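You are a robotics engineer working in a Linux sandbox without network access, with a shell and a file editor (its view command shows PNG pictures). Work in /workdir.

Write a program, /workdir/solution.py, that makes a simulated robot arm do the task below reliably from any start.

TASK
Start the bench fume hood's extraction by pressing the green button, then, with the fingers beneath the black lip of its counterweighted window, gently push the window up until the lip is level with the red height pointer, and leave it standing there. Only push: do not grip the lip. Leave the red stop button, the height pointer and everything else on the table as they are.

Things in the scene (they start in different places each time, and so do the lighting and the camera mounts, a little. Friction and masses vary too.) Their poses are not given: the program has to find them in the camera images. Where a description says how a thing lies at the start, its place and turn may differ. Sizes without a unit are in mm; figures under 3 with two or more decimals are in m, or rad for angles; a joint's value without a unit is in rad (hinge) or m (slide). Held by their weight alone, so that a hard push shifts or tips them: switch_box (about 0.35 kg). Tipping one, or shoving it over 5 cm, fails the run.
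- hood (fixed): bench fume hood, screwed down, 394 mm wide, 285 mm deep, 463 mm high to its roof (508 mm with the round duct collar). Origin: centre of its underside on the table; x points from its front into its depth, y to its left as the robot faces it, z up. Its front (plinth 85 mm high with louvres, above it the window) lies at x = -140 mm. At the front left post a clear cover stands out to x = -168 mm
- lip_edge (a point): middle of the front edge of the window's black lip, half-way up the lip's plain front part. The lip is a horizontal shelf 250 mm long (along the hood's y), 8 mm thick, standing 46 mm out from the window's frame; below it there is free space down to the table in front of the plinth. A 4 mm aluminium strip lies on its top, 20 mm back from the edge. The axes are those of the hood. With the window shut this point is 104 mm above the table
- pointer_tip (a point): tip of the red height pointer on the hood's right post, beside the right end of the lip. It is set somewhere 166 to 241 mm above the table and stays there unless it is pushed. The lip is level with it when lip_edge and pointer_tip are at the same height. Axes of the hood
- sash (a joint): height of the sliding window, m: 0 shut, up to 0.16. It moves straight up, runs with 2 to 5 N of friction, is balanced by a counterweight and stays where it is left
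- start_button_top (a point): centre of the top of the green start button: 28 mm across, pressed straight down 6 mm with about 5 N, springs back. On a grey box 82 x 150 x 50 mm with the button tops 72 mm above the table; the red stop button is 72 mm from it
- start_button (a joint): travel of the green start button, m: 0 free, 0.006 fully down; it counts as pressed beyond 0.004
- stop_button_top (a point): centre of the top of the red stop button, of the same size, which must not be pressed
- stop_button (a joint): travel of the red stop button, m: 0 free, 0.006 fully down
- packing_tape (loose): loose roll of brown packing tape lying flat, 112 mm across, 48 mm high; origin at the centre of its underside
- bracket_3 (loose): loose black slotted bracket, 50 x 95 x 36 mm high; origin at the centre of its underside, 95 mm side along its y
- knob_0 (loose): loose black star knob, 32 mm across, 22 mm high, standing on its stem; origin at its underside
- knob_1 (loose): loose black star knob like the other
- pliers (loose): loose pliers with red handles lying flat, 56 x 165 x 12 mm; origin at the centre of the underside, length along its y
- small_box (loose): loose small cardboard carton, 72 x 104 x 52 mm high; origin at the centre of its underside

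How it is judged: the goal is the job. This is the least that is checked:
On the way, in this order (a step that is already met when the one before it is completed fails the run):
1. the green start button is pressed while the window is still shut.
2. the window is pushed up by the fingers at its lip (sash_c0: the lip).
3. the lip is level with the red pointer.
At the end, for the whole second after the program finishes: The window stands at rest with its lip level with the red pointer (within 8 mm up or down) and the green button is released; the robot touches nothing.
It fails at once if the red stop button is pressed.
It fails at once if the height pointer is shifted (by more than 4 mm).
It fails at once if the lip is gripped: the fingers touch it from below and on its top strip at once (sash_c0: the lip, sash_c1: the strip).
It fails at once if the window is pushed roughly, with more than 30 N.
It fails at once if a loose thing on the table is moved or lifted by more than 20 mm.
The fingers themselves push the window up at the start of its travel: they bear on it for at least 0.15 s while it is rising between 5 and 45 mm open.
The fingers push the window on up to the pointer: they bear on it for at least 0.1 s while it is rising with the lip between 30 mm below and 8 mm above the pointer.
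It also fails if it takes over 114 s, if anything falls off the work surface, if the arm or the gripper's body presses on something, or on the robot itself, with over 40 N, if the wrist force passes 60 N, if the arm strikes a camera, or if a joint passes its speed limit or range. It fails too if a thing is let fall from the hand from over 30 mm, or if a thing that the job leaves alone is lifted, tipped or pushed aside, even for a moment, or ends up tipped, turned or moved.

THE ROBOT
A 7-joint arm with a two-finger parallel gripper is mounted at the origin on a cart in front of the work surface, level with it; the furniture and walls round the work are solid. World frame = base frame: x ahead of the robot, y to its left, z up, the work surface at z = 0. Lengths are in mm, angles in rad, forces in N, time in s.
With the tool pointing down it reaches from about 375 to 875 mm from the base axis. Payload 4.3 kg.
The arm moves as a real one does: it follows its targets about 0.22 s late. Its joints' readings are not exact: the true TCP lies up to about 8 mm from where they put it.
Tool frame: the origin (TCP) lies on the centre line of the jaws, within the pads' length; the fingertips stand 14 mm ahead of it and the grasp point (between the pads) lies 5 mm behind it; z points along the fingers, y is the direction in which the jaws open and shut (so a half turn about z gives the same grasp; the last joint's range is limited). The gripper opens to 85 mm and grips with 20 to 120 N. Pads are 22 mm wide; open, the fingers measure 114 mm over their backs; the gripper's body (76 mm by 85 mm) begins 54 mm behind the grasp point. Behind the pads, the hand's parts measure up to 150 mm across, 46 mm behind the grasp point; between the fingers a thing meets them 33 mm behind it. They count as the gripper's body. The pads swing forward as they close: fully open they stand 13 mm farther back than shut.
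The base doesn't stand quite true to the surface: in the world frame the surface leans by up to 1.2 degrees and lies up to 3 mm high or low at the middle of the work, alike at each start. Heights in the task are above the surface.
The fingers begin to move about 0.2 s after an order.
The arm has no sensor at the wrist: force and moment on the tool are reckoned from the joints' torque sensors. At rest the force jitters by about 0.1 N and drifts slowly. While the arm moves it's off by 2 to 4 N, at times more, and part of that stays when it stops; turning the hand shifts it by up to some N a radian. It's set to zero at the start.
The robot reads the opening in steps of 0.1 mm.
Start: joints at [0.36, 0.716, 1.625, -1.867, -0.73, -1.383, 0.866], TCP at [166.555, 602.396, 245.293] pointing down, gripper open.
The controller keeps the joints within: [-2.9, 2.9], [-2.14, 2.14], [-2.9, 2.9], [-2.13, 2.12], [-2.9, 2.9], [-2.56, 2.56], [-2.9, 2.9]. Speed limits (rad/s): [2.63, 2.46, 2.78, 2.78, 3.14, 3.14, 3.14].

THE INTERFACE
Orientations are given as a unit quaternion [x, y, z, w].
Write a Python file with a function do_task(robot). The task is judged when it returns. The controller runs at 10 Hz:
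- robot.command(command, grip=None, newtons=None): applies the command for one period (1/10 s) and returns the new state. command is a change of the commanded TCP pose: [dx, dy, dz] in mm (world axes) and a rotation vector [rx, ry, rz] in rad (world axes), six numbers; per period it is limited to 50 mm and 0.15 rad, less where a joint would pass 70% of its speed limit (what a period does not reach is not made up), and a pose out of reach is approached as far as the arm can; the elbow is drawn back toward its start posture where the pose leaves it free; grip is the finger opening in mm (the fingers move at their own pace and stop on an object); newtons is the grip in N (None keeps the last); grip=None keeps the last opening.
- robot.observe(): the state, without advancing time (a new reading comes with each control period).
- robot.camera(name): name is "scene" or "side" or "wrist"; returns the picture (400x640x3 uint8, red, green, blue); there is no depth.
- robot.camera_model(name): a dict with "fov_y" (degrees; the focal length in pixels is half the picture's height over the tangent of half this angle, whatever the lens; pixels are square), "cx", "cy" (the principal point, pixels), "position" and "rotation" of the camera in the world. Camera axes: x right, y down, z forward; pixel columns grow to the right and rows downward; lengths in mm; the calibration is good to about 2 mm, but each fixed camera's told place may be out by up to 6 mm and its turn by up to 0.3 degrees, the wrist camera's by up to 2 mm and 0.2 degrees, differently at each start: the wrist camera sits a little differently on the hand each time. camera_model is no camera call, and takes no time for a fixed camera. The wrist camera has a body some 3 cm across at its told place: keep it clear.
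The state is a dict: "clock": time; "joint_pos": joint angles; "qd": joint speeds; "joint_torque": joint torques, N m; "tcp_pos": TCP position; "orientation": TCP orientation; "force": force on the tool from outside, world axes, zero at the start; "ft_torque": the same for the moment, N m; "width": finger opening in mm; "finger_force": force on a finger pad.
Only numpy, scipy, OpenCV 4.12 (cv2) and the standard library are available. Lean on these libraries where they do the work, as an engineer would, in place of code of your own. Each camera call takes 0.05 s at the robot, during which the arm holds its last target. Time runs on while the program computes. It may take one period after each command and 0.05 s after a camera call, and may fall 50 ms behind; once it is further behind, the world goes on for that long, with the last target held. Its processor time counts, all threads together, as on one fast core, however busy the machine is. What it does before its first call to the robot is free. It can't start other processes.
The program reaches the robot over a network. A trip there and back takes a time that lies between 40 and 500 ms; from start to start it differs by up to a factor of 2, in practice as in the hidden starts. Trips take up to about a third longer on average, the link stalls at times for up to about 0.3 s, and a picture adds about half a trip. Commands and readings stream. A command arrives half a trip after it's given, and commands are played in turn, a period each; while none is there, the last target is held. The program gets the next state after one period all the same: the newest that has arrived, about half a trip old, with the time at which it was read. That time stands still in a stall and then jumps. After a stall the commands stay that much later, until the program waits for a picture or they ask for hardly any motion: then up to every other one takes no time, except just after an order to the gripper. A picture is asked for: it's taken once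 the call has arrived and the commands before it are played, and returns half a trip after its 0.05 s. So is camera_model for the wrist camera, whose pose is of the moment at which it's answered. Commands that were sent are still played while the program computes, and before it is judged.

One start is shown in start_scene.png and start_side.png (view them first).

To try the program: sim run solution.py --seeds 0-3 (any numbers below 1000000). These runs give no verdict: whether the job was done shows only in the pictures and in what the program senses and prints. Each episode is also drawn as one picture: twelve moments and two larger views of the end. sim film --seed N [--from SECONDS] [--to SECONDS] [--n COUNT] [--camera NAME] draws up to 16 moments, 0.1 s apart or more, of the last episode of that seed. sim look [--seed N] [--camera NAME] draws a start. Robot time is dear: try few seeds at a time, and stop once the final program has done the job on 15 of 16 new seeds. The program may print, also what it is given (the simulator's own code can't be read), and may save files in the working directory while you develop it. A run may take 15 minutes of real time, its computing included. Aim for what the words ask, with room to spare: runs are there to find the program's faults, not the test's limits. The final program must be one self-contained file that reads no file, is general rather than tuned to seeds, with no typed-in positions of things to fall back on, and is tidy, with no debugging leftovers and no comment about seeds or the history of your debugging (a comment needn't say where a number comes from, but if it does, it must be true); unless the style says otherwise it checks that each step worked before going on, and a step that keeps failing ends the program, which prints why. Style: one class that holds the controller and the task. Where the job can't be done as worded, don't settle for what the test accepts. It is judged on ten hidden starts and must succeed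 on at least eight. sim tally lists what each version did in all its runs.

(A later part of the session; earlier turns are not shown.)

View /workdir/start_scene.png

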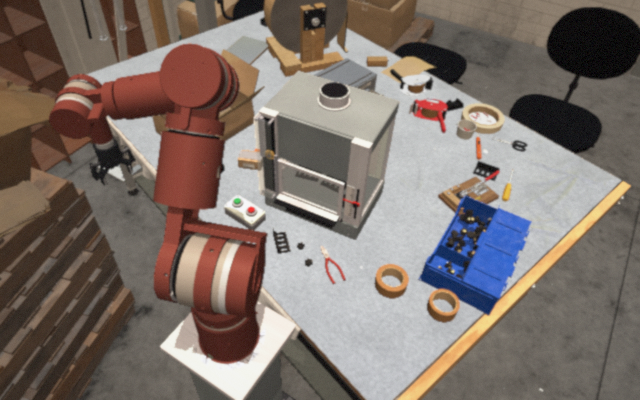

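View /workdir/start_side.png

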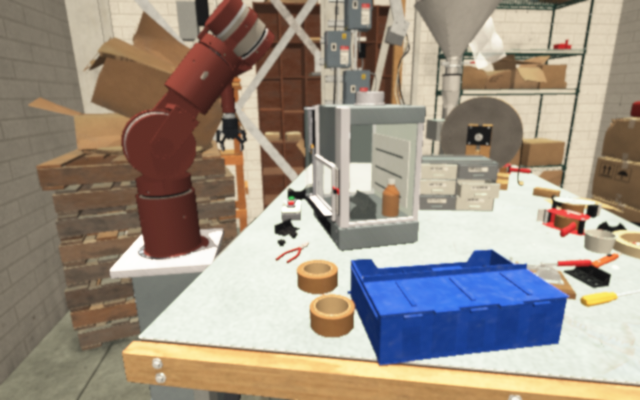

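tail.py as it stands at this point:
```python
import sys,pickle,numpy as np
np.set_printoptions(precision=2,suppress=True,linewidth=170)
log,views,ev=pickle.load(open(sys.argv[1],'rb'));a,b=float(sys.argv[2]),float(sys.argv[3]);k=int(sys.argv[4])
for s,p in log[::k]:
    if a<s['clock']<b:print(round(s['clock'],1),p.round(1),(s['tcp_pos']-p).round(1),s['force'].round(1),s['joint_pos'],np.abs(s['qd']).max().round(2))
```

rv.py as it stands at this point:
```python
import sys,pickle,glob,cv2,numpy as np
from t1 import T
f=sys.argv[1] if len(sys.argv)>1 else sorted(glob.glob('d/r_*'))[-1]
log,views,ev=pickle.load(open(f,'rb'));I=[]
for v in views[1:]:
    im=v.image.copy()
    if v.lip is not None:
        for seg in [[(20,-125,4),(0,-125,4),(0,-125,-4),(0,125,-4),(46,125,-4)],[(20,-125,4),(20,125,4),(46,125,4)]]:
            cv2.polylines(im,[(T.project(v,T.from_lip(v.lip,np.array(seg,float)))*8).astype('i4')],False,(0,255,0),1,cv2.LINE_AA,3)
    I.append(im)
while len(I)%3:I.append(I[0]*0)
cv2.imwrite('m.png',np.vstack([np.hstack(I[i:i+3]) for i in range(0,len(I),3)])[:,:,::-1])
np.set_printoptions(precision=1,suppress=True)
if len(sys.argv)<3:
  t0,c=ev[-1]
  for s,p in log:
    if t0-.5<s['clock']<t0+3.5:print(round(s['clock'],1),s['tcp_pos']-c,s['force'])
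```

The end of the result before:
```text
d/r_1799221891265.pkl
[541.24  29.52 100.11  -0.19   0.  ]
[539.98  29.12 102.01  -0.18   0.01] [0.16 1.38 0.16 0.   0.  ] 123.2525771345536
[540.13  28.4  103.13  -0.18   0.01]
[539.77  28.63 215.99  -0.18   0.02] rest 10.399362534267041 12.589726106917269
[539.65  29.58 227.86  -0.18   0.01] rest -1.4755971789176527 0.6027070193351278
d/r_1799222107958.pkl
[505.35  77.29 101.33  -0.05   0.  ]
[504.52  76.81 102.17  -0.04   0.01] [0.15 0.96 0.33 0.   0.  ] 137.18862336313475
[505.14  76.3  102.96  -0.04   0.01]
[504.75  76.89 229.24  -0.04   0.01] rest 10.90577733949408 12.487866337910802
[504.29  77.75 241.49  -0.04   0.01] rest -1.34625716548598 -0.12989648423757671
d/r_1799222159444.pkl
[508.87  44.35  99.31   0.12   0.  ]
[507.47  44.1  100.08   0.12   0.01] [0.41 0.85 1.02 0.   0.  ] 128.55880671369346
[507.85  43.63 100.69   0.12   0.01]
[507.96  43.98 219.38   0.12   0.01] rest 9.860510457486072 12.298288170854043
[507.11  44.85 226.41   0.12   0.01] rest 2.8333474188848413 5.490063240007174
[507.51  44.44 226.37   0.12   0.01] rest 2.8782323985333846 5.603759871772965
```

```bash
cd /workdir; cat solution.py wrap.txt > dev.py; for s in 2 7 9 11; do sim run dev.py --seeds $s; done
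```

```text
seed 2: ran (50.31 s, 0.22 s of it while the program computed)
  peaks (forces smoothed over 0.04 s; joint_speed as a share of its limit): {'wrist_N': 25.07, 'joint_speed': 0.49}
  printed:
     26.5 press [542.2 427.5  72. ] True top by touch 71.0 peak 12.2
    green button pressed
     29.4 heading 42.0 [542.5  57.6]
     34.4 lip [550.7  55.1 102.4] [-9.6  0.1] moved [ 5.5  1.7 -1.6] []
     37.3 lip [549.8  55.  103.8] [-9.1  0.7] moved [-0.8 -0.2  1.4] [0.1 0.8 0.2]
     37.3 rise 107.8
     37.3 rise None
     40.3 lip [550.3  54.7 104.3] [-9.1  0.7] moved [ 0.6 -0.2  0.5] []
     43.0 force [0.7 1.3 2.7] limit 12
    stopped: the hand met unexpected resistance
    d/r_1799222408231.pkl
seed 2 drawn, picture: /workdir/pics/film_28_2.png
1 run
seed 7: ran (48.83 s, 0.19 s of it while the program computed)
  peaks (forces smoothed over 0.04 s; joint_speed as a share of its limit): {'wrist_N': 17.61, 'joint_speed': 0.55}
  printed:
     24.1 press [475.4 281.6  72. ] True top by touch 71.0 peak 14.1
     25.3 force [  1.7  -1.4 -15.9] limit 30.0
    green button pressed
     26.9 heading 48.0 [476.7  23. ]
     30.9 lip [489.4  28.4 101.5] [-6.3  0.2] moved [ 9.1 -2.3 -2.5] []
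     33.8 lip [488.6  28.7 103.3] [-5.7  1. ] moved [-0.8  0.1  1.8] [-0.4  0.8  0.5]
     33.8 rise 85.6
     33.8 rise None
     36.7 lip [489.3  28.9 104. ] [-5.7  1. ] moved [0.7 0.3 0.7] []
     39.4 force [ 1.7  2.  -0. ] limit 12
     43.8 force [-16.    4.4  -7.1] limit 20
     45.4 resync [ 3.7  3.8 -1.6] 0.01
    stopped: the arm cannot reach [505. 134. 156.]
    d/r_1799222563096.pkl
seed 7 drawn, picture: /workdir/pics/film_29_7.png
1 run
seed 9: ran (56.69 s, 0.17 s of it while the program computed)
  peaks (forces smoothed over 0.04 s; joint_speed as a share of its limit): {'wrist_N': 12.19, 'joint_speed': 0.5}
  printed:
     29.2 press [411.6 425.2  72. ] True top by touch 70.2 peak 13.1
    green button pressed
     31.7 heading 54.0 [480.   60.8]
     36.7 resync [0.8 2.5 0.6] 0.004
     38.1 lip [484.8  60.2 102. ] [6.5 0.1] moved [ 4.7 -4.1 -2. ] []
     41.1 lip [484.5  59.3 101.7] [6.8 0.4] moved [-0.4 -0.8 -0.3] [0.1 1.1 0.7]
     41.1 rise 116.6
     41.1 rise None
     43.7 lip [484.6  59.  102.1] [6.8 0.4] moved [ 0.2 -0.3  0.3] []
     46.4 force [-0.3 -1.3  2.3] limit 12
     52.1 force [-10.6   5.1  -4.7] limit 20
     53.4 resync [-1.1 -2.9 -0.2] 0.005
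    stopped: the arm cannot reach [476. 166. 183.]
    d/r_1799222745988.pkl
seed 9 drawn, picture: /workdir/pics/film_30_9.png
1 run
seed 11: ran (55.03 s, 0.33 s of it while the program computed)
  peaks (forces smoothed over 0.04 s; joint_speed as a share of its limit): {'wrist_N': 15.83, 'joint_speed': 0.46}
  printed:
     21.6 press [ 443.8 -248.8   72. ] True top by touch 75.3 peak 16.2
     22.7 force [  1.3   3.4 -16.9] limit 30.0
    green button pressed
     24.2 heading 49.0 [484.  -24.2]
     32.2 lip [499.2 -15.3  99.8] [-10.8   0.1] moved [ 4.  -9.1 -4.2] []
     35.0 lip [497.8 -15.8 100.4] [-10.4   0.6] moved [-1.3 -0.8  0.7] [0.8 1.  0.5]
     35.0 rise 74.5
     35.0 rise None
     38.7 lip [498.6 -15.9 101.5] [-10.5   0.7] moved [0.8 0.  1.1] []
     41.4 force [ 1.  -1.2  1.9] limit 12
     45.9 force [-1.  -1.1 -7.7] limit 20
     47.0 lip [498.8 -15.8 164.9] [-10.5   0.7] moved [0.2 0.2 1.8] []
     47.0 rise 12.8
     48.5 force [-0.6  2.   1.1] limit 20
     53.5 lip [498.4 -15.5 175.8] [-10.5   0.7] moved [-0.4  0.3 -1. ] []
     53.5 rise 1.5
    window raised; the lip stands -1.5 mm from the pointer
    d/r_1799222925302.pkl
seed 11 drawn, picture: /workdir/pics/film_31_11.png
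1 run
```

```bash
cd /workdir; python3 tail.py d/r_1799222408231.pkl 42.5 50 1; echo; python3 tail.py d/r_1799222563096.pkl 39 46 1; echo;  python3 tail.py d/r_1799222745988.pkl 46 54 2; python3 rv.py d/r_1799222925302.pkl x
```

View /workdir/m.png

```text
42.5 [564.1 169.3  86.3] [-6.3  4.1  3.1] [-4.2 -0.7  0.9] [ 0.67  0.92  0.22 -2.04 -1.4  -1.21  2.57] 0.03
42.6 [565.  168.7  85.9] [-5.8  3.8  2.9] [-4.2 -0.8  1.5] [ 0.67  0.92  0.22 -2.04 -1.4  -1.21  2.57] 0.03
42.7 [565.7 168.3  85.6] [-5.   3.3  2.6] [-4.4 -1.3  1.3] [ 0.66  0.92  0.22 -2.04 -1.41 -1.21  2.57] 0.03
42.8 [566.3 168.   85.4] [-4.1  2.7  2.2] [-4.8 -1.   0.9] [ 0.66  0.93  0.22 -2.04 -1.41 -1.21  2.57] 0.03
42.9 [566.6 167.8  85.2] [-3.3  2.2  1.8] [-5.2 -1.3  1.3] [ 0.66  0.93  0.22 -2.04 -1.41 -1.21  2.57] 0.02
43.0 [566.7 167.7  85.2] [-2.5  1.8  1.5] [-5.4 -1.4  0.8] [ 0.66  0.93  0.21 -2.04 -1.41 -1.21  2.57] 0.02
43.1 [566.7 167.7  85.2] [-1.7  1.2  1.1] [-5.3 -1.5  1. ] [ 0.66  0.93  0.21 -2.04 -1.42 -1.21  2.57] 0.02
43.2 [566.7 167.7  85.2] [-0.9  0.8  0.8] [-5.5 -1.4  0.4] [ 0.66  0.93  0.21 -2.03 -1.42 -1.21  2.57] 0.01
43.3 [566.7 167.7  85.2] [-0.5  0.5  0.6] [-5.4 -1.7  0.4] [ 0.65  0.93  0.21 -2.03 -1.42 -1.2   2.57] 0.01
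43.4 [566.7 167.7  85.2] [-0.2  0.3  0.5] [-5.2 -1.6  0.5] [ 0.65  0.93  0.21 -2.03 -1.42 -1.2   2.57] 0.0
43.5 [566.7 167.7  85.2] [-0.1  0.3  0.4] [-5.1 -1.5  0.6] [ 0.65  0.93  0.21 -2.03 -1.42 -1.2   2.57] 0.0
43.6 [566.7 167.7  85.2] [-0.1  0.3  0.4] [-5.1 -1.3  0.6] [ 0.65  0.93  0.21 -2.03 -1.42 -1.2   2.57] 0.0
43.7 [566.7 167.7  85.3] [-0.1  0.3  0.3] [-5.2 -1.5  0.6] [ 0.65  0.93  0.21 -2.03 -1.42 -1.2   2.57] 0.0
43.8 [566.7 167.7  85.6] [-0.   0.3 -0. ] [-5.  -1.5  0.6] [ 0.65  0.93  0.21 -2.03 -1.42 -1.2   2.57] 0.0
43.8 [566.6 167.7  86.2] [-0.   0.3 -0.6] [-5.1 -1.3  0.6] [ 0.65  0.93  0.21 -2.03 -1.42 -1.2   2.57] 0.0
44.0 [566.6 167.7  86.9] [ 0.   0.2 -1.3] [-5.1 -1.5  0.5] [ 0.65  0.93  0.21 -2.03 -1.42 -1.2   2.57] 0.0
44.1 [566.6 167.7  87.9] [ 0.1  0.2 -2.3] [-5.  -1.4  0.5] [ 0.65  0.93  0.21 -2.03 -1.42 -1.2   2.57] 0.0
44.2 [566.6 167.7  89. ] [ 0.1  0.2 -3.5] [-5.  -1.5  0.4] [ 0.65  0.93  0.21 -2.03 -1.42 -1.2   2.57] 0.0
44.3 [566.5 167.7  90.4] [ 0.1  0.3 -4.9] [-5.1 -1.4  0.5] [ 0.65  0.93  0.21 -2.03 -1.42 -1.2   2.57] 0.0
44.4 [566.5 167.7  92. ] [ 0.2  0.3 -6.4] [-5.2 -1.4  0.5] [ 0.65  0.93  0.21 -2.03 -1.42 -1.2   2.57] 0.01
44.5 [566.4 167.6  93.8] [ 0.2  0.3 -8.2] [-5.1 -1.5  0.6] [ 0.65  0.93  0.21 -2.03 -1.42 -1.2   2.57] 0.01
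44.6 [566.4 167.6  95.7] [  0.3   0.3 -10. ] [-5.1 -1.5  0.3] [ 0.65  0.93  0.21 -2.03 -1.42 -1.2   2.57] 0.01
44.7 [566.3 167.6  97.8] [  0.8   0.6 -11.2] [-4.6 -1.2  0. ] [ 0.65  0.93  0.21 -2.03 -1.42 -1.2   2.57] 0.03
44.8 [566.2 167.6 100.1] [  1.5   1.1 -11.5] [-7.6 -3.9 -2.3] [ 0.65  0.92  0.21 -2.03 -1.42 -1.2   2.57] 0.04
44.9 [566.2 167.6 102.5] [  1.6   1.  -11.8] [-9.4 -0.3 -4.7] [ 0.65  0.92  0.21 -2.03 -1.41 -1.2   2.56] 0.04
45.0 [566.1 167.6 105.1] [  1.9   1.  -12.9] [-14.3  -0.9  -3.6] [ 0.65  0.92  0.21 -2.03 -1.41 -1.2   2.56] 0.04
45.1 [566.  167.6 107.8] [  2.2   1.1 -13.6] [-20.2   0.9  -4. ] [ 0.65  0.91  0.21 -2.03 -1.41 -1.2   2.56] 0.03
45.2 [565.9 167.5 110.6] [  2.2   1.  -14.7] [-19.9   4.7  -4.5] [ 0.65  0.91  0.21 -2.03 -1.41 -1.2   2.56] 0.04
45.3 [565.8 167.5 113.6] [  2.4   0.9 -15.4] [-21.4   7.6  -4.2] [ 0.65  0.91  0.21 -2.04 -1.41 -1.2   2.55] 0.04
45.4 [565.7 167.5 116.6] [  2.5   0.8 -16.2] [-22.8  11.2  -4.7] [ 0.65  0.9   0.21 -2.04 -1.4  -1.2   2.55] 0.05
45.5 [565.7 167.5 116.6] [  2.6   0.7 -14.3] [-25.   13.8  -5.2] [ 0.65  0.9   0.21 -2.04 -1.4  -1.2   2.55] 0.05
45.6 [565.8 167.5 113.6] [ 2.5  0.5 -8.5] [-21.7  12.7  -5.3] [ 0.65  0.89  0.21 -2.04 -1.4  -1.2   2.54] 0.05
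45.7 [565.9 167.5 110.6] [ 2.5  0.3 -2.7] [-21.1  12.9  -5.5] [ 0.65  0.89  0.21 -2.04 -1.4  -1.2   2.54] 0.06
45.8 [566.  167.6 107.8] [2.5 0.1 2.6] [-18.6  12.6  -5.3] [ 0.65  0.88  0.21 -2.04 -1.39 -1.2   2.53] 0.06
45.9 [566.1 167.6 105.1] [ 2.5 -0.1  8.2] [-17.6  11.4  -5.2] [ 0.65  0.87  0.21 -2.04 -1.39 -1.2   2.53] 0.05
46.0 [566.2 167.6 102.5] [ 2.5 -0.2 12.6] [-18.9   9.9  -4.4] [ 0.65  0.87  0.21 -2.04 -1.39 -1.2   2.53] 0.01
46.1 [566.2 167.6 100.1] [ 2.4 -0.2 15. ] [-17.3   8.8  -4.3] [ 0.65  0.87  0.21 -2.04 -1.39 -1.2   2.53] 0.01
46.2 [566.3 167.6  97.8] [ 2.1 -0.6 16.3] [-3.2 -0.8 -0.8] [ 0.65  0.87  0.21 -2.04 -1.39 -1.2   2.53] 0.05
46.3 [566.4 167.6  95.7] [ 1.1 -1.3 15.6] [-2.9 -1.4 -0.7] [ 0.65  0.88  0.21 -2.04 -1.39 -1.2   2.53] 0.07
46.4 [566.4 167.6  93.8] [ 0.6 -1.4 13.2] [-3.6  0.3  0.5] [ 0.65  0.89  0.21 -2.04 -1.39 -1.2   2.54] 0.08
46.5 [566.5 167.7  92. ] [-0.2 -1.6 10.9] [-2.5 -0.2  0.6] [ 0.65  0.89  0.21 -2.04 -1.4  -1.2   2.54] 0.07
46.6 [566.5 167.7  90.4] [-1.  -1.4  9.4] [-3.6 -0.1 -0.7] [ 0.66  0.9   0.21 -2.04 -1.4  -1.2   2.55] 0.05
46.7 [566.6 167.7  89. ] [-1.4 -0.9  8.8] [-3.9 -0.1 -0.5] [ 0.66  0.9   0.21 -2.04 -1.4  -1.2   2.55] 0.04
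46.8 [566.6 167.7  87.9] [-1.7 -0.6  8. ] [-3.6 -0.3 -0.3] [ 0.66  0.91  0.21 -2.04 -1.41 -1.2   2.55] 0.04
46.9 [566.6 167.7  86.9] [-1.4 -0.1  7.3] [-3.  -0.5 -0. ] [ 0.66  0.91  0.21 -2.04 -1.41 -1.2   2.56] 0.04
47.0 [566.3 167.9  86.7] [-0.3  0.   6. ] [-3.1 -1.2  0. ] [ 0.66  0.92  0.21 -2.04 -1.41 -1.2   2.56] 0.04
47.1 [565.5 168.4  86.3] [ 0.9 -0.6  5.3] [-3.5 -1.  -0.2] [ 0.66  0.92  0.21 -2.04 -1.41 -1.2   2.56] 0.03
47.2 [564.3 169.1  85.7] [ 2.1 -1.5  4.3] [-4.1 -0.9 -0.6] [ 0.66  0.92  0.21 -2.04 -1.41 -1.2   2.57] 0.03
47.3 [563.2 169.8  85.1] [ 3.2 -2.1  3.8] [-3.6 -1.1 -0.1] [ 0.66  0.92  0.21 -2.04 -1.42 -1.2   2.57] 0.02
47.4 [562.4 170.3  84.6] [ 4.1 -2.6  3.5] [-3.7 -1.8  0.2] [ 0.66  0.93  0.21 -2.03 -1.42 -1.2   2.57] 0.01
47.5 [562.1 170.5  84.4] [ 4.3 -2.9  3.2] [-3.7 -1.7  0.3] [ 0.66  0.93  0.21 -2.03 -1.42 -1.2   2.57] 0.01
47.6 [561.6 170.9  84.6] [ 4.5 -2.6  2.7] [-3.5 -1.8  0.1] [ 0.66  0.93  0.21 -2.03 -1.42 -1.2   2.57] 0.02
47.7 [560.  171.8  85.1] [ 5.5 -2.6  1.8] [-3.4 -1.8  0. ] [ 0.66  0.93  0.21 -2.03 -1.42 -1.2   2.57] 0.02
47.8 [557.6 173.3  85.9] [ 7.3 -3.1  0.4] [-3.5 -1.7 -0.1] [ 0.66  0.93  0.21 -2.03 -1.42 -1.2   2.57] 0.02
47.9 [554.5 175.3  87. ] [ 9.9 -4.3 -1.1] [-3.1 -1.  -0.1] [ 0.66  0.93  0.21 -2.03 -1.42 -1.2   2.58] 0.01
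48.0 [550.8 177.5  88.2] [12.9 -6.8 -2.7] [-2.5 -1.2 -0.3] [ 0.66  0.93  0.21 -2.03 -1.41 -1.2   2.58] 0.03
48.1 [546.9 180.   89.5] [15.7 -8.7 -4.4] [-2.2 -1.3 -0.1] [ 0.67  0.93  0.21 -2.03 -1.41 -1.2   2.58] 0.03
48.2 [542.9 182.4  90.8] [18.1 -9.4 -6.5] [-2.4 -1.7 -0.5] [ 0.67  0.93  0.21 -2.03 -1.41 -1.2   2.58] 0.04
48.3 [539.3 184.7  92.1] [ 18.7 -10.1  -7.9] [-1.8 -1.1 -1. ] [ 0.67  0.93  0.22 -2.04 -1.4  -1.21  2.58] 0.06
48.4 [536.1 186.7  93.1] [ 18.1 -11.   -7.8] [-1.3 -1.5 -1. ] [ 0.68  0.93  0.22 -2.04 -1.39 -1.21  2.58] 0.07
48.5 [533.7 188.2  93.9] [ 17.1 -10.7  -6.8] [-2.2 -2.  -0.1] [ 0.68  0.92  0.22 -2.04 -1.39 -1.21  2.58] 0.08
48.6 [532.2 189.1  94.4] [15.1 -9.  -5. ] [-2.  -2.5 -0.2] [ 0.69  0.92  0.22 -2.05 -1.38 -1.22  2.58] 0.08
48.7 [531.7 189.5  94.6] [12.3 -6.9 -3.5] [-2.4 -1.9 -0.9] [ 0.7   0.91  0.23 -2.05 -1.37 -1.22  2.58] 0.08

39.1 [499.4 145.   84.3] [-5.5  3.1  2.7] [-3.6 -0.5  1.7] [ 1.07  1.   -0.22 -2.04 -1.11 -0.89  2.54] 0.03
39.2 [499.9 144.8  84.1] [-4.5  2.5  2.3] [-3.7 -1.1  2.2] [ 1.07  1.   -0.22 -2.04 -1.11 -0.89  2.54] 0.03
39.3 [500.2 144.6  83.9] [-3.6  2.1  1.9] [-3.8 -1.3  1.8] [ 1.07  1.   -0.22 -2.04 -1.11 -0.88  2.54] 0.02
39.4 [500.3 144.5  83.9] [-2.8  1.6  1.6] [-4.2 -1.   1.8] [ 1.07  1.01 -0.22 -2.04 -1.12 -0.88  2.54] 0.02
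39.5 [500.3 144.5  83.9] [-1.9  1.2  1.2] [-4.3 -1.   1.8] [ 1.07  1.01 -0.22 -2.04 -1.12 -0.88  2.54] 0.02
39.6 [500.3 144.5  83.9] [-1.   0.7  0.8] [-4.5 -1.   1.8] [ 1.06  1.01 -0.22 -2.03 -1.12 -0.88  2.54] 0.01
39.7 [500.3 144.5  83.9] [-0.5  0.5  0.6] [-4.6 -1.1  2.2] [ 1.06  1.01 -0.22 -2.03 -1.12 -0.88  2.54] 0.01
39.8 [500.3 144.5  83.9] [-0.2  0.3  0.5] [-4.5 -1.3  2.3] [ 1.06  1.01 -0.22 -2.03 -1.12 -0.88  2.54] 0.0
39.9 [500.3 144.5  83.9] [-0.1  0.3  0.4] [-4.9 -1.2  2.3] [ 1.06  1.01 -0.22 -2.03 -1.12 -0.88  2.54] 0.0
40.0 [500.3 144.5  83.9] [-0.1  0.3  0.4] [-4.7 -1.1  2.3] [ 1.06  1.01 -0.22 -2.03 -1.12 -0.88  2.54] 0.0
40.1 [500.3 144.5  84. ] [-0.1  0.3  0.3] [-4.7 -1.1  2.4] [ 1.06  1.01 -0.22 -2.03 -1.12 -0.88  2.54] 0.0
40.2 [500.3 144.5  84.4] [-0.   0.3 -0.1] [-4.7 -1.1  2.4] [ 1.06  1.01 -0.22 -2.03 -1.12 -0.88  2.54] 0.0
40.3 [500.3 144.5  85.1] [ 0.   0.3 -0.8] [-4.8 -1.1  2.3] [ 1.06  1.01 -0.22 -2.03 -1.12 -0.88  2.54] 0.0
40.4 [500.3 144.5  86. ] [ 0.   0.3 -1.8] [-4.6 -1.1  2.4] [ 1.06  1.01 -0.22 -2.03 -1.12 -0.88  2.54] 0.0
40.5 [500.2 144.5  87.2] [ 0.1  0.3 -3. ] [-4.7 -1.   2.4] [ 1.06  1.01 -0.22 -2.03 -1.12 -0.88  2.54] 0.0
40.6 [500.2 144.5  88.7] [ 0.1  0.3 -4.4] [-4.7 -1.   2.3] [ 1.06  1.01 -0.22 -2.03 -1.12 -0.88  2.54] 0.0
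40.7 [500.1 144.4  90.4] [ 0.2  0.3 -6. ] [-4.6 -1.1  2.1] [ 1.06  1.01 -0.22 -2.03 -1.12 -0.88  2.54] 0.0
40.8 [500.1 144.4  92.3] [ 0.3  0.3 -7.9] [-4.7 -1.2  2.1] [ 1.06  1.01 -0.22 -2.03 -1.12 -0.88  2.54] 0.03
40.9 [500.  144.4  94.4] [ 0.5  0.6 -9.5] [-5.5 -3.1 -0.5] [ 1.06  1.01 -0.22 -2.03 -1.12 -0.88  2.54] 0.03
41.0 [499.9 144.4  96.7] [  1.1   1.5 -10.4] [-10.6  -6.   -2.6] [ 1.06  1.   -0.22 -2.03 -1.12 -0.88  2.54] 0.04
41.1 [499.9 144.3  99.2] [  1.5   2.3 -11.5] [-10.1  -6.3  -2.8] [ 1.06  1.   -0.22 -2.03 -1.12 -0.88  2.54] 0.04
41.2 [499.8 144.3 101.9] [  1.8   2.9 -12.8] [-9.5 -6.7 -2.9] [ 1.06  1.   -0.22 -2.03 -1.12 -0.88  2.53] 0.04
41.3 [499.7 144.3 104.7] [  2.2   3.2 -13.6] [-13.8  -6.7  -2.5] [ 1.06  0.99 -0.22 -2.03 -1.12 -0.88  2.53] 0.04
41.4 [499.6 144.2 107.7] [  2.4   3.2 -14.8] [-17.6  -6.7  -2.4] [ 1.06  0.99 -0.22 -2.03 -1.11 -0.88  2.53] 0.04
41.5 [499.5 144.2 110.8] [  2.7   3.5 -15.9] [-17.   -6.7  -2.9] [ 1.06  0.98 -0.22 -2.03 -1.11 -0.88  2.52] 0.05
41.6 [499.4 144.1 113.9] [  2.9   3.4 -16.1] [-19.   -3.2  -2.8] [ 1.06  0.98 -0.22 -2.03 -1.11 -0.89  2.52] 0.05
41.7 [499.3 144.1 117.1] [  3.    3.4 -16.8] [-18.7  -1.7  -3.2] [ 1.06  0.97 -0.22 -2.04 -1.11 -0.89  2.51] 0.06
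41.8 [499.2 144.  120.4] [  3.1   3.3 -17.3] [-19.8   0.2  -3.9] [ 1.06  0.97 -0.23 -2.04 -1.11 -0.89  2.51] 0.06
41.9 [499.1 144.  123.7] [  3.2   3.3 -17.8] [-20.1   1.6  -4.2] [ 1.06  0.96 -0.23 -2.04 -1.1  -0.89  2.5 ] 0.06
42.0 [499. 144. 127.] [  3.3   3.3 -18.2] [-20.8   3.2  -4.7] [ 1.06  0.95 -0.23 -2.04 -1.1  -0.89  2.5 ] 0.06
42.1 [498.9 143.9 130.2] [  3.3   3.4 -18.5] [-20.1   2.   -4.8] [ 1.06  0.95 -0.23 -2.04 -1.1  -0.9   2.49] 0.07
42.2 [498.8 143.9 133.5] [  3.4   3.4 -17.9] [-19.    2.3  -4.5] [ 1.06  0.94 -0.23 -2.04 -1.1  -0.9   2.48] 0.07
42.3 [498.8 143.8 136.6] [  3.5   3.4 -17.7] [-19.    2.1  -4.6] [ 1.06  0.93 -0.23 -2.04 -1.09 -0.9   2.48] 0.07
42.4 [498.7 143.8 139.7] [  3.5   3.5 -17.4] [-19.    2.1  -4.7] [ 1.07  0.93 -0.23 -2.04 -1.09 -0.91  2.47] 0.07
42.5 [498.6 143.8 142.6] [  3.6   3.5 -17.4] [-18.6   2.6  -4.6] [ 1.07  0.92 -0.23 -2.04 -1.09 -0.91  2.47] 0.07
42.6 [498.5 143.7 145.4] [  3.6   3.5 -16.6] [-17.6   2.7  -4.5] [ 1.07  0.91 -0.23 -2.04 -1.08 -0.91  2.46] 0.07
42.7 [498.4 143.7 148.1] [  3.7   3.6 -16.6] [-17.    3.   -4.3] [ 1.07  0.91 -0.23 -2.04 -1.08 -0.92  2.45] 0.06
42.8 [498.3 143.6 150.6] [  3.7   3.6 -15.4] [-16.7   3.4  -4.1] [ 1.07  0.9  -0.23 -2.04 -1.08 -0.92  2.45] 0.06
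42.9 [498.3 143.6 153. ] [  3.7   3.6 -14.9] [-16.2   2.5  -4.7] [ 1.07  0.9  -0.23 -2.05 -1.08 -0.92  2.44] 0.06
43.0 [498.2 143.6 155.1] [  3.8   3.7 -13.8] [-16.4   3.4  -4.3] [ 1.07  0.89 -0.23 -2.05 -1.07 -0.92  2.44] 0.06
43.1 [498.1 143.6 157. ] [  3.8   3.7 -12.9] [-15.4   4.   -3.5] [ 1.07  0.88 -0.23 -2.05 -1.07 -0.93  2.43] 0.06
43.2 [498.1 143.5 158.7] [  3.8   3.7 -12.1] [-15.1   4.5  -3.5] [ 1.07  0.88 -0.23 -2.05 -1.07 -0.93  2.43] 0.05
43.3 [498.  143.5 160.1] [  3.8   3.7 -10.8] [-14.9   4.8  -3.8] [ 1.07  0.87 -0.23 -2.05 -1.07 -0.93  2.42] 0.05
43.4 [498.  143.5 161.3] [  3.8   3.7 -10.5] [-15.2   5.1  -3.5] [ 1.07  0.87 -0.23 -2.05 -1.07 -0.93  2.42] 0.05
43.4 [498.  143.5 162.3] [  3.8   3.7 -11.4] [-15.2   5.1  -3.5] [ 1.07  0.87 -0.23 -2.05 -1.07 -0.93  2.42] 0.05
43.4 [498.  143.5 162.9] [  3.9   3.8 -12.1] [-15.2   5.1  -3.5] [ 1.07  0.87 -0.23 -2.05 -1.07 -0.93  2.42] 0.05
43.7 [498.  143.5 163.3] [ 3.8  3.8 -6.3] [-14.    5.9  -5.4] [ 1.07  0.86 -0.23 -2.05 -1.06 -0.94  2.41] 0.03
43.8 [497.9 143.5 163.5] [ 3.8  3.8 -5.5] [-13.6   6.   -4.8] [ 1.07  0.86 -0.23 -2.05 -1.06 -0.94  2.41] 0.02
43.9 [497.9 143.5 163.5] [ 3.8  3.8 -4.9] [-13.6   5.8  -4.9] [ 1.07  0.85 -0.23 -2.05 -1.06 -0.94  2.4 ] 0.01
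44.0 [497.9 143.5 163.5] [ 3.8  3.7 -4.2] [-12.8   6.3  -5.1] [ 1.07  0.85 -0.23 -2.05 -1.06 -0.94  2.4 ] 0.02
44.1 [497.9 143.5 163.5] [ 3.7  3.7 -3.5] [-12.3   6.   -4.6] [ 1.07  0.85 -0.23 -2.05 -1.06 -0.94  2.4 ] 0.02
44.2 [497.9 143.5 163.5] [ 3.7  3.8 -2.6] [-12.3   5.6  -4.5] [ 1.07  0.85 -0.23 -2.05 -1.06 -0.95  2.4 ] 0.01
44.3 [497.9 143.5 163.5] [ 3.7  3.8 -2. ] [-11.9   5.1  -4.2] [ 1.07  0.85 -0.23 -2.05 -1.06 -0.95  2.4 ] 0.01
44.4 [497.9 143.5 163.5] [ 3.7  3.8 -1.7] [-11.8   4.9  -4. ] [ 1.07  0.85 -0.23 -2.05 -1.06 -0.95  2.4 ] 0.0
44.5 [497.9 143.5 163.5] [ 3.7  3.8 -1.6] [-11.7   5.2  -4. ] [ 1.07  0.85 -0.23 -2.05 -1.06 -0.95  2.4 ] 0.0
44.6 [497.9 143.5 163.5] [ 3.7  3.8 -1.6] [-11.7   5.1  -4.1] [ 1.07  0.85 -0.23 -2.05 -1.06 -0.95  2.4 ] 0.0
44.7 [497.9 143.5 163.5] [ 3.7  3.8 -1.6] [-11.7   5.1  -4.2] [ 1.07  0.85 -0.23 -2.05 -1.06 -0.95  2.4 ] 0.0
44.8 [497.9 143.5 163.5] [ 3.7  3.8 -1.6] [-11.6   5.2  -4.1] [ 1.07  0.85 -0.23 -2.05 -1.06 -0.95  2.4 ] 0.0
44.9 [497.9 143.5 163.5] [ 3.7  3.8 -1.6] [-11.6   5.1  -4.1] [ 1.07  0.85 -0.23 -2.05 -1.06 -0.95  2.4 ] 0.0
45.0 [497.9 143.5 163.5] [ 3.7  3.8 -1.6] [-11.7   5.1  -4. ] [ 1.07  0.85 -0.23 -2.05 -1.06 -0.95  2.4 ] 0.0
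45.1 [497.9 143.5 163.5] [ 3.7  3.8 -1.6] [-11.7   5.2  -4.2] [ 1.07  0.85 -0.23 -2.05 -1.06 -0.95  2.4 ] 0.0
45.2 [497.9 143.5 163.5] [ 3.7  3.8 -1.6] [-11.7   5.2  -4.1] [ 1.07  0.85 -0.23 -2.05 -1.06 -0.95  2.4 ] 0.0
45.3 [497.9 143.5 163.5] [ 3.7  3.8 -1.6] [-11.8   5.   -4.1] [ 1.07  0.85 -0.23 -2.05 -1.06 -0.95  2.4 ] 0.0
45.4 [497.9 143.5 163.5] [ 3.7  3.8 -1.6] [-11.7   5.2  -4.1] [ 1.07  0.85 -0.23 -2.05 -1.06 -0.95  2.4 ] 0.0
45.5 [501.4 147.4 161.7] [ 0.3 -0.2  0.2] [-11.7   5.1  -4. ] [ 1.07  0.85 -0.23 -2.05 -1.06 -0.95  2.4 ] 0.0
45.6 [500.5 147.9 161.2] [ 1.2 -0.7  0.6] [-11.6   5.1  -4.1] [ 1.07  0.85 -0.23 -2.05 -1.06 -0.95  2.4 ] 0.0
45.7 [499.3 148.6 160.6] [ 2.3 -1.3  1.3] [-11.7   5.1  -4.1] [ 1.07  0.85 -0.23 -2.05 -1.06 -0.95  2.4 ] 0.0
45.8 [498.2 149.3 160. ] [ 3.5 -2.   1.9] [-11.7   5.1  -4.2] [ 1.07  0.85 -0.23 -2.05 -1.06 -0.95  2.4 ] 0.0
45.9 [497.3 149.7 159.5] [ 4.4 -2.5  2.4] [-11.7   5.2  -4.1] [ 1.07  0.85 -0.23 -2.05 -1.06 -0.95  2.4 ] 0.0
46.0 [497.  149.9 159.3] [ 4.6 -2.7  2.7] [-9.8  5.9 -4.2] [ 1.07  0.85 -0.23 -2.05 -1.06 -0.95  2.4 ] 0.02

46.1 [470.4 176.3  79.8] [-5.2 -1.   1.6] [-5.8 -3.   0.3] [ 1.36  1.13 -0.46 -2.04 -0.94 -0.66  2.45] 0.03
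46.3 [471.3 176.1  79.5] [-3.7 -1.4  1. ] [-5.9 -1.6  0.8] [ 1.36  1.13 -0.47 -2.04 -0.94 -0.66  2.45] 0.02
46.5 [471.5 176.   79.4] [-1.9 -2.   0.3] [-6.1 -1.9  0.1] [ 1.36  1.14 -0.47 -2.04 -0.95 -0.65  2.45] 0.01
46.7 [471.5 176.   79.4] [-1.1 -2.2 -0.1] [-6.2 -2.   0.4] [ 1.35  1.14 -0.47 -2.04 -0.95 -0.65  2.46] 0.0
46.9 [471.5 176.   79.4] [-0.9 -2.2 -0.1] [-6.4 -2.1  0.2] [ 1.35  1.14 -0.47 -2.04 -0.95 -0.65  2.46] 0.0
47.1 [471.4 176.   79.8] [-0.8 -2.2 -0.6] [-6.2 -2.   0.2] [ 1.35  1.14 -0.47 -2.04 -0.95 -0.65  2.46] 0.0
47.3 [471.4 176.   81. ] [-0.7 -2.3 -1.8] [-6.1 -2.   0.4] [ 1.35  1.14 -0.47 -2.04 -0.95 -0.65  2.46] 0.0
47.5 [471.4 176.   83. ] [-0.7 -2.3 -3.7] [-6.1 -2.2  0.4] [ 1.35  1.14 -0.47 -2.04 -0.95 -0.65  2.46] 0.0
47.7 [471.3 176.   85.8] [-0.5 -2.3 -6.3] [-6.2 -2.1  0.3] [ 1.35  1.14 -0.47 -2.04 -0.95 -0.65  2.45] 0.02
47.9 [471.2 175.9  89.2] [ 0.1 -0.6 -7.8] [-6.5 -2.5 -0.5] [ 1.35  1.13 -0.47 -2.04 -0.95 -0.65  2.45] 0.04
48.1 [471.1 175.9  93.3] [ 0.8  0.1 -8.2] [-10.3  -5.5  -3.8] [ 1.35  1.12 -0.47 -2.04 -0.95 -0.66  2.44] 0.03
48.3 [470.9 175.8  98.1] [ 1.1  0.1 -9.6] [-11.8  -5.   -3.8] [ 1.35  1.12 -0.47 -2.04 -0.94 -0.66  2.44] 0.04
48.5 [470.8 175.8 103.3] [  1.2   0.  -10.8] [-12.1  -2.2  -3.1] [ 1.35  1.11 -0.47 -2.04 -0.94 -0.66  2.43] 0.05
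48.7 [470.6 175.7 109. ] [  1.4  -0.  -12.2] [-13.6   0.1  -3.9] [ 1.35  1.1  -0.47 -2.04 -0.94 -0.67  2.42] 0.05
48.9 [470.5 175.7 115.1] [  1.6  -0.1 -13.2] [-15.4   2.1  -4.9] [ 1.35  1.09 -0.47 -2.04 -0.94 -0.68  2.41] 0.06
49.1 [470.3 175.6 121.5] [  1.8  -0.1 -13.9] [-16.    4.1  -4.2] [ 1.35  1.07 -0.47 -2.04 -0.93 -0.68  2.4 ] 0.06
49.3 [470.1 175.5 128.1] [  1.9  -0.1 -14.4] [-13.5   3.2  -5.6] [ 1.36  1.06 -0.47 -2.05 -0.93 -0.69  2.39] 0.07
49.5 [469.9 175.5 134.7] [  2.   -0.3 -14.5] [-12.9   3.3  -5.6] [ 1.36  1.05 -0.48 -2.05 -0.93 -0.7   2.38] 0.07
49.7 [469.7 175.4 141.4] [  2.1  -0.3 -14.8] [-11.1   2.5  -3.8] [ 1.36  1.03 -0.48 -2.05 -0.92 -0.71  2.37] 0.07
49.9 [469.5 175.3 148. ] [  2.2  -0.3 -14. ] [-9.9  2.  -4.3] [ 1.36  1.02 -0.48 -2.05 -0.92 -0.72  2.35] 0.07
50.1 [469.4 175.3 154.3] [  1.   -1.9 -12.9] [-7.4 -0.4 -3.9] [ 1.36  1.   -0.48 -2.05 -0.91 -0.73  2.34] 0.07
50.3 [469.2 175.2 160.4] [ -0.1  -2.2 -12.3] [-7.4 -2.3 -3.6] [ 1.37  0.99 -0.48 -2.06 -0.91 -0.74  2.33] 0.07
50.5 [469.  175.2 166.1] [ -0.3  -2.  -12.2] [-6.6 -1.9 -3.4] [ 1.37  0.98 -0.48 -2.06 -0.9  -0.74  2.32] 0.07
50.7 [468.9 175.1 171.4] [ -0.4  -2.  -11.4] [-6.6 -0.  -3.9] [ 1.37  0.96 -0.48 -2.06 -0.9  -0.75  2.31] 0.06
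50.9 [468.8 175.1 176.1] [ -0.4  -2.1 -10.4] [-7.2  0.2 -4.9] [ 1.37  0.95 -0.49 -2.06 -0.9  -0.76  2.3 ] 0.06
51.1 [468.6 175.  180.2] [-0.5 -2.1 -9.3] [-6.7 -0.6 -4.7] [ 1.37  0.94 -0.49 -2.06 -0.89 -0.77  2.29] 0.05
51.3 [468.5 175.  183.7] [-0.6 -2.2 -7.8] [-6.5 -1.1 -5.4] [ 1.37  0.93 -0.49 -2.06 -0.89 -0.78  2.28] 0.05
51.5 [468.5 175.  186.4] [-0.6 -2.3 -6.8] [-6.9 -0.4 -4.5] [ 1.37  0.92 -0.49 -2.06 -0.89 -0.78  2.27] 0.04
51.7 [468.4 174.9 188.4] [-0.8 -2.4 -5.2] [-6.9 -0.5 -4.4] [ 1.37  0.91 -0.49 -2.06 -0.89 -0.79  2.26] 0.03
51.9 [468.4 174.9 189.6] [-0.9 -2.6 -3.6] [-7.6  0.1 -4.6] [ 1.38  0.91 -0.49 -2.06 -0.88 -0.79  2.26] 0.03
52.1 [468.4 174.9 190. ] [-1.  -2.7 -2. ] [-7.6 -0.4 -3.9] [ 1.38  0.9  -0.49 -2.06 -0.88 -0.8   2.25] 0.02
52.3 [468.4 174.9 190. ] [-1.1 -2.8 -0.8] [-7.5 -0.8 -3.7] [ 1.38  0.9  -0.49 -2.06 -0.88 -0.8   2.25] 0.01
52.5 [468.4 174.9 190. ] [-1.1 -2.9 -0.3] [-7.5 -0.4 -4. ] [ 1.38  0.9  -0.49 -2.06 -0.88 -0.8   2.25] 0.0
52.7 [468.4 174.9 190. ] [-1.1 -2.9 -0.3] [-7.3 -0.4 -4. ] [ 1.38  0.9  -0.49 -2.06 -0.88 -0.8   2.25] 0.0
52.9 [468.4 174.9 190. ] [-1.1 -2.9 -0.3] [-7.3 -0.4 -4.1] [ 1.38  0.9  -0.49 -2.06 -0.88 -0.8   2.25] 0.0
53.1 [468.4 174.9 190. ] [-1.1 -2.9 -0.2] [-7.4 -0.6 -4.2] [ 1.38  0.9  -0.49 -2.06 -0.88 -0.8   2.25] 0.0
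53.3 [468.4 174.9 190. ] [-1.1 -2.9 -0.2] [-7.2 -0.6 -4.2] [ 1.38  0.9  -0.49 -2.06 -0.88 -0.8   2.25] 0.0
53.5 [466.9 172.1 189.6] [ 0.3 -0.1  0.2] [-7.3 -0.6 -4.1] [ 1.38  0.9  -0.49 -2.06 -0.88 -0.8   2.25] 0.0
53.7 [464.7 172.8 188.6] [ 2.6 -0.7  1.2] [-7.3 -0.6 -4.2] [ 1.38  0.9  -0.49 -2.06 -0.88 -0.8   2.25] 0.0
53.9 [462.4 173.4 187.5] [ 4.6 -0.9  2.3] [-7.2 -2.8 -2.8] [ 1.38  0.9  -0.49 -2.06 -0.88 -0.8   2.25] 0.01
```

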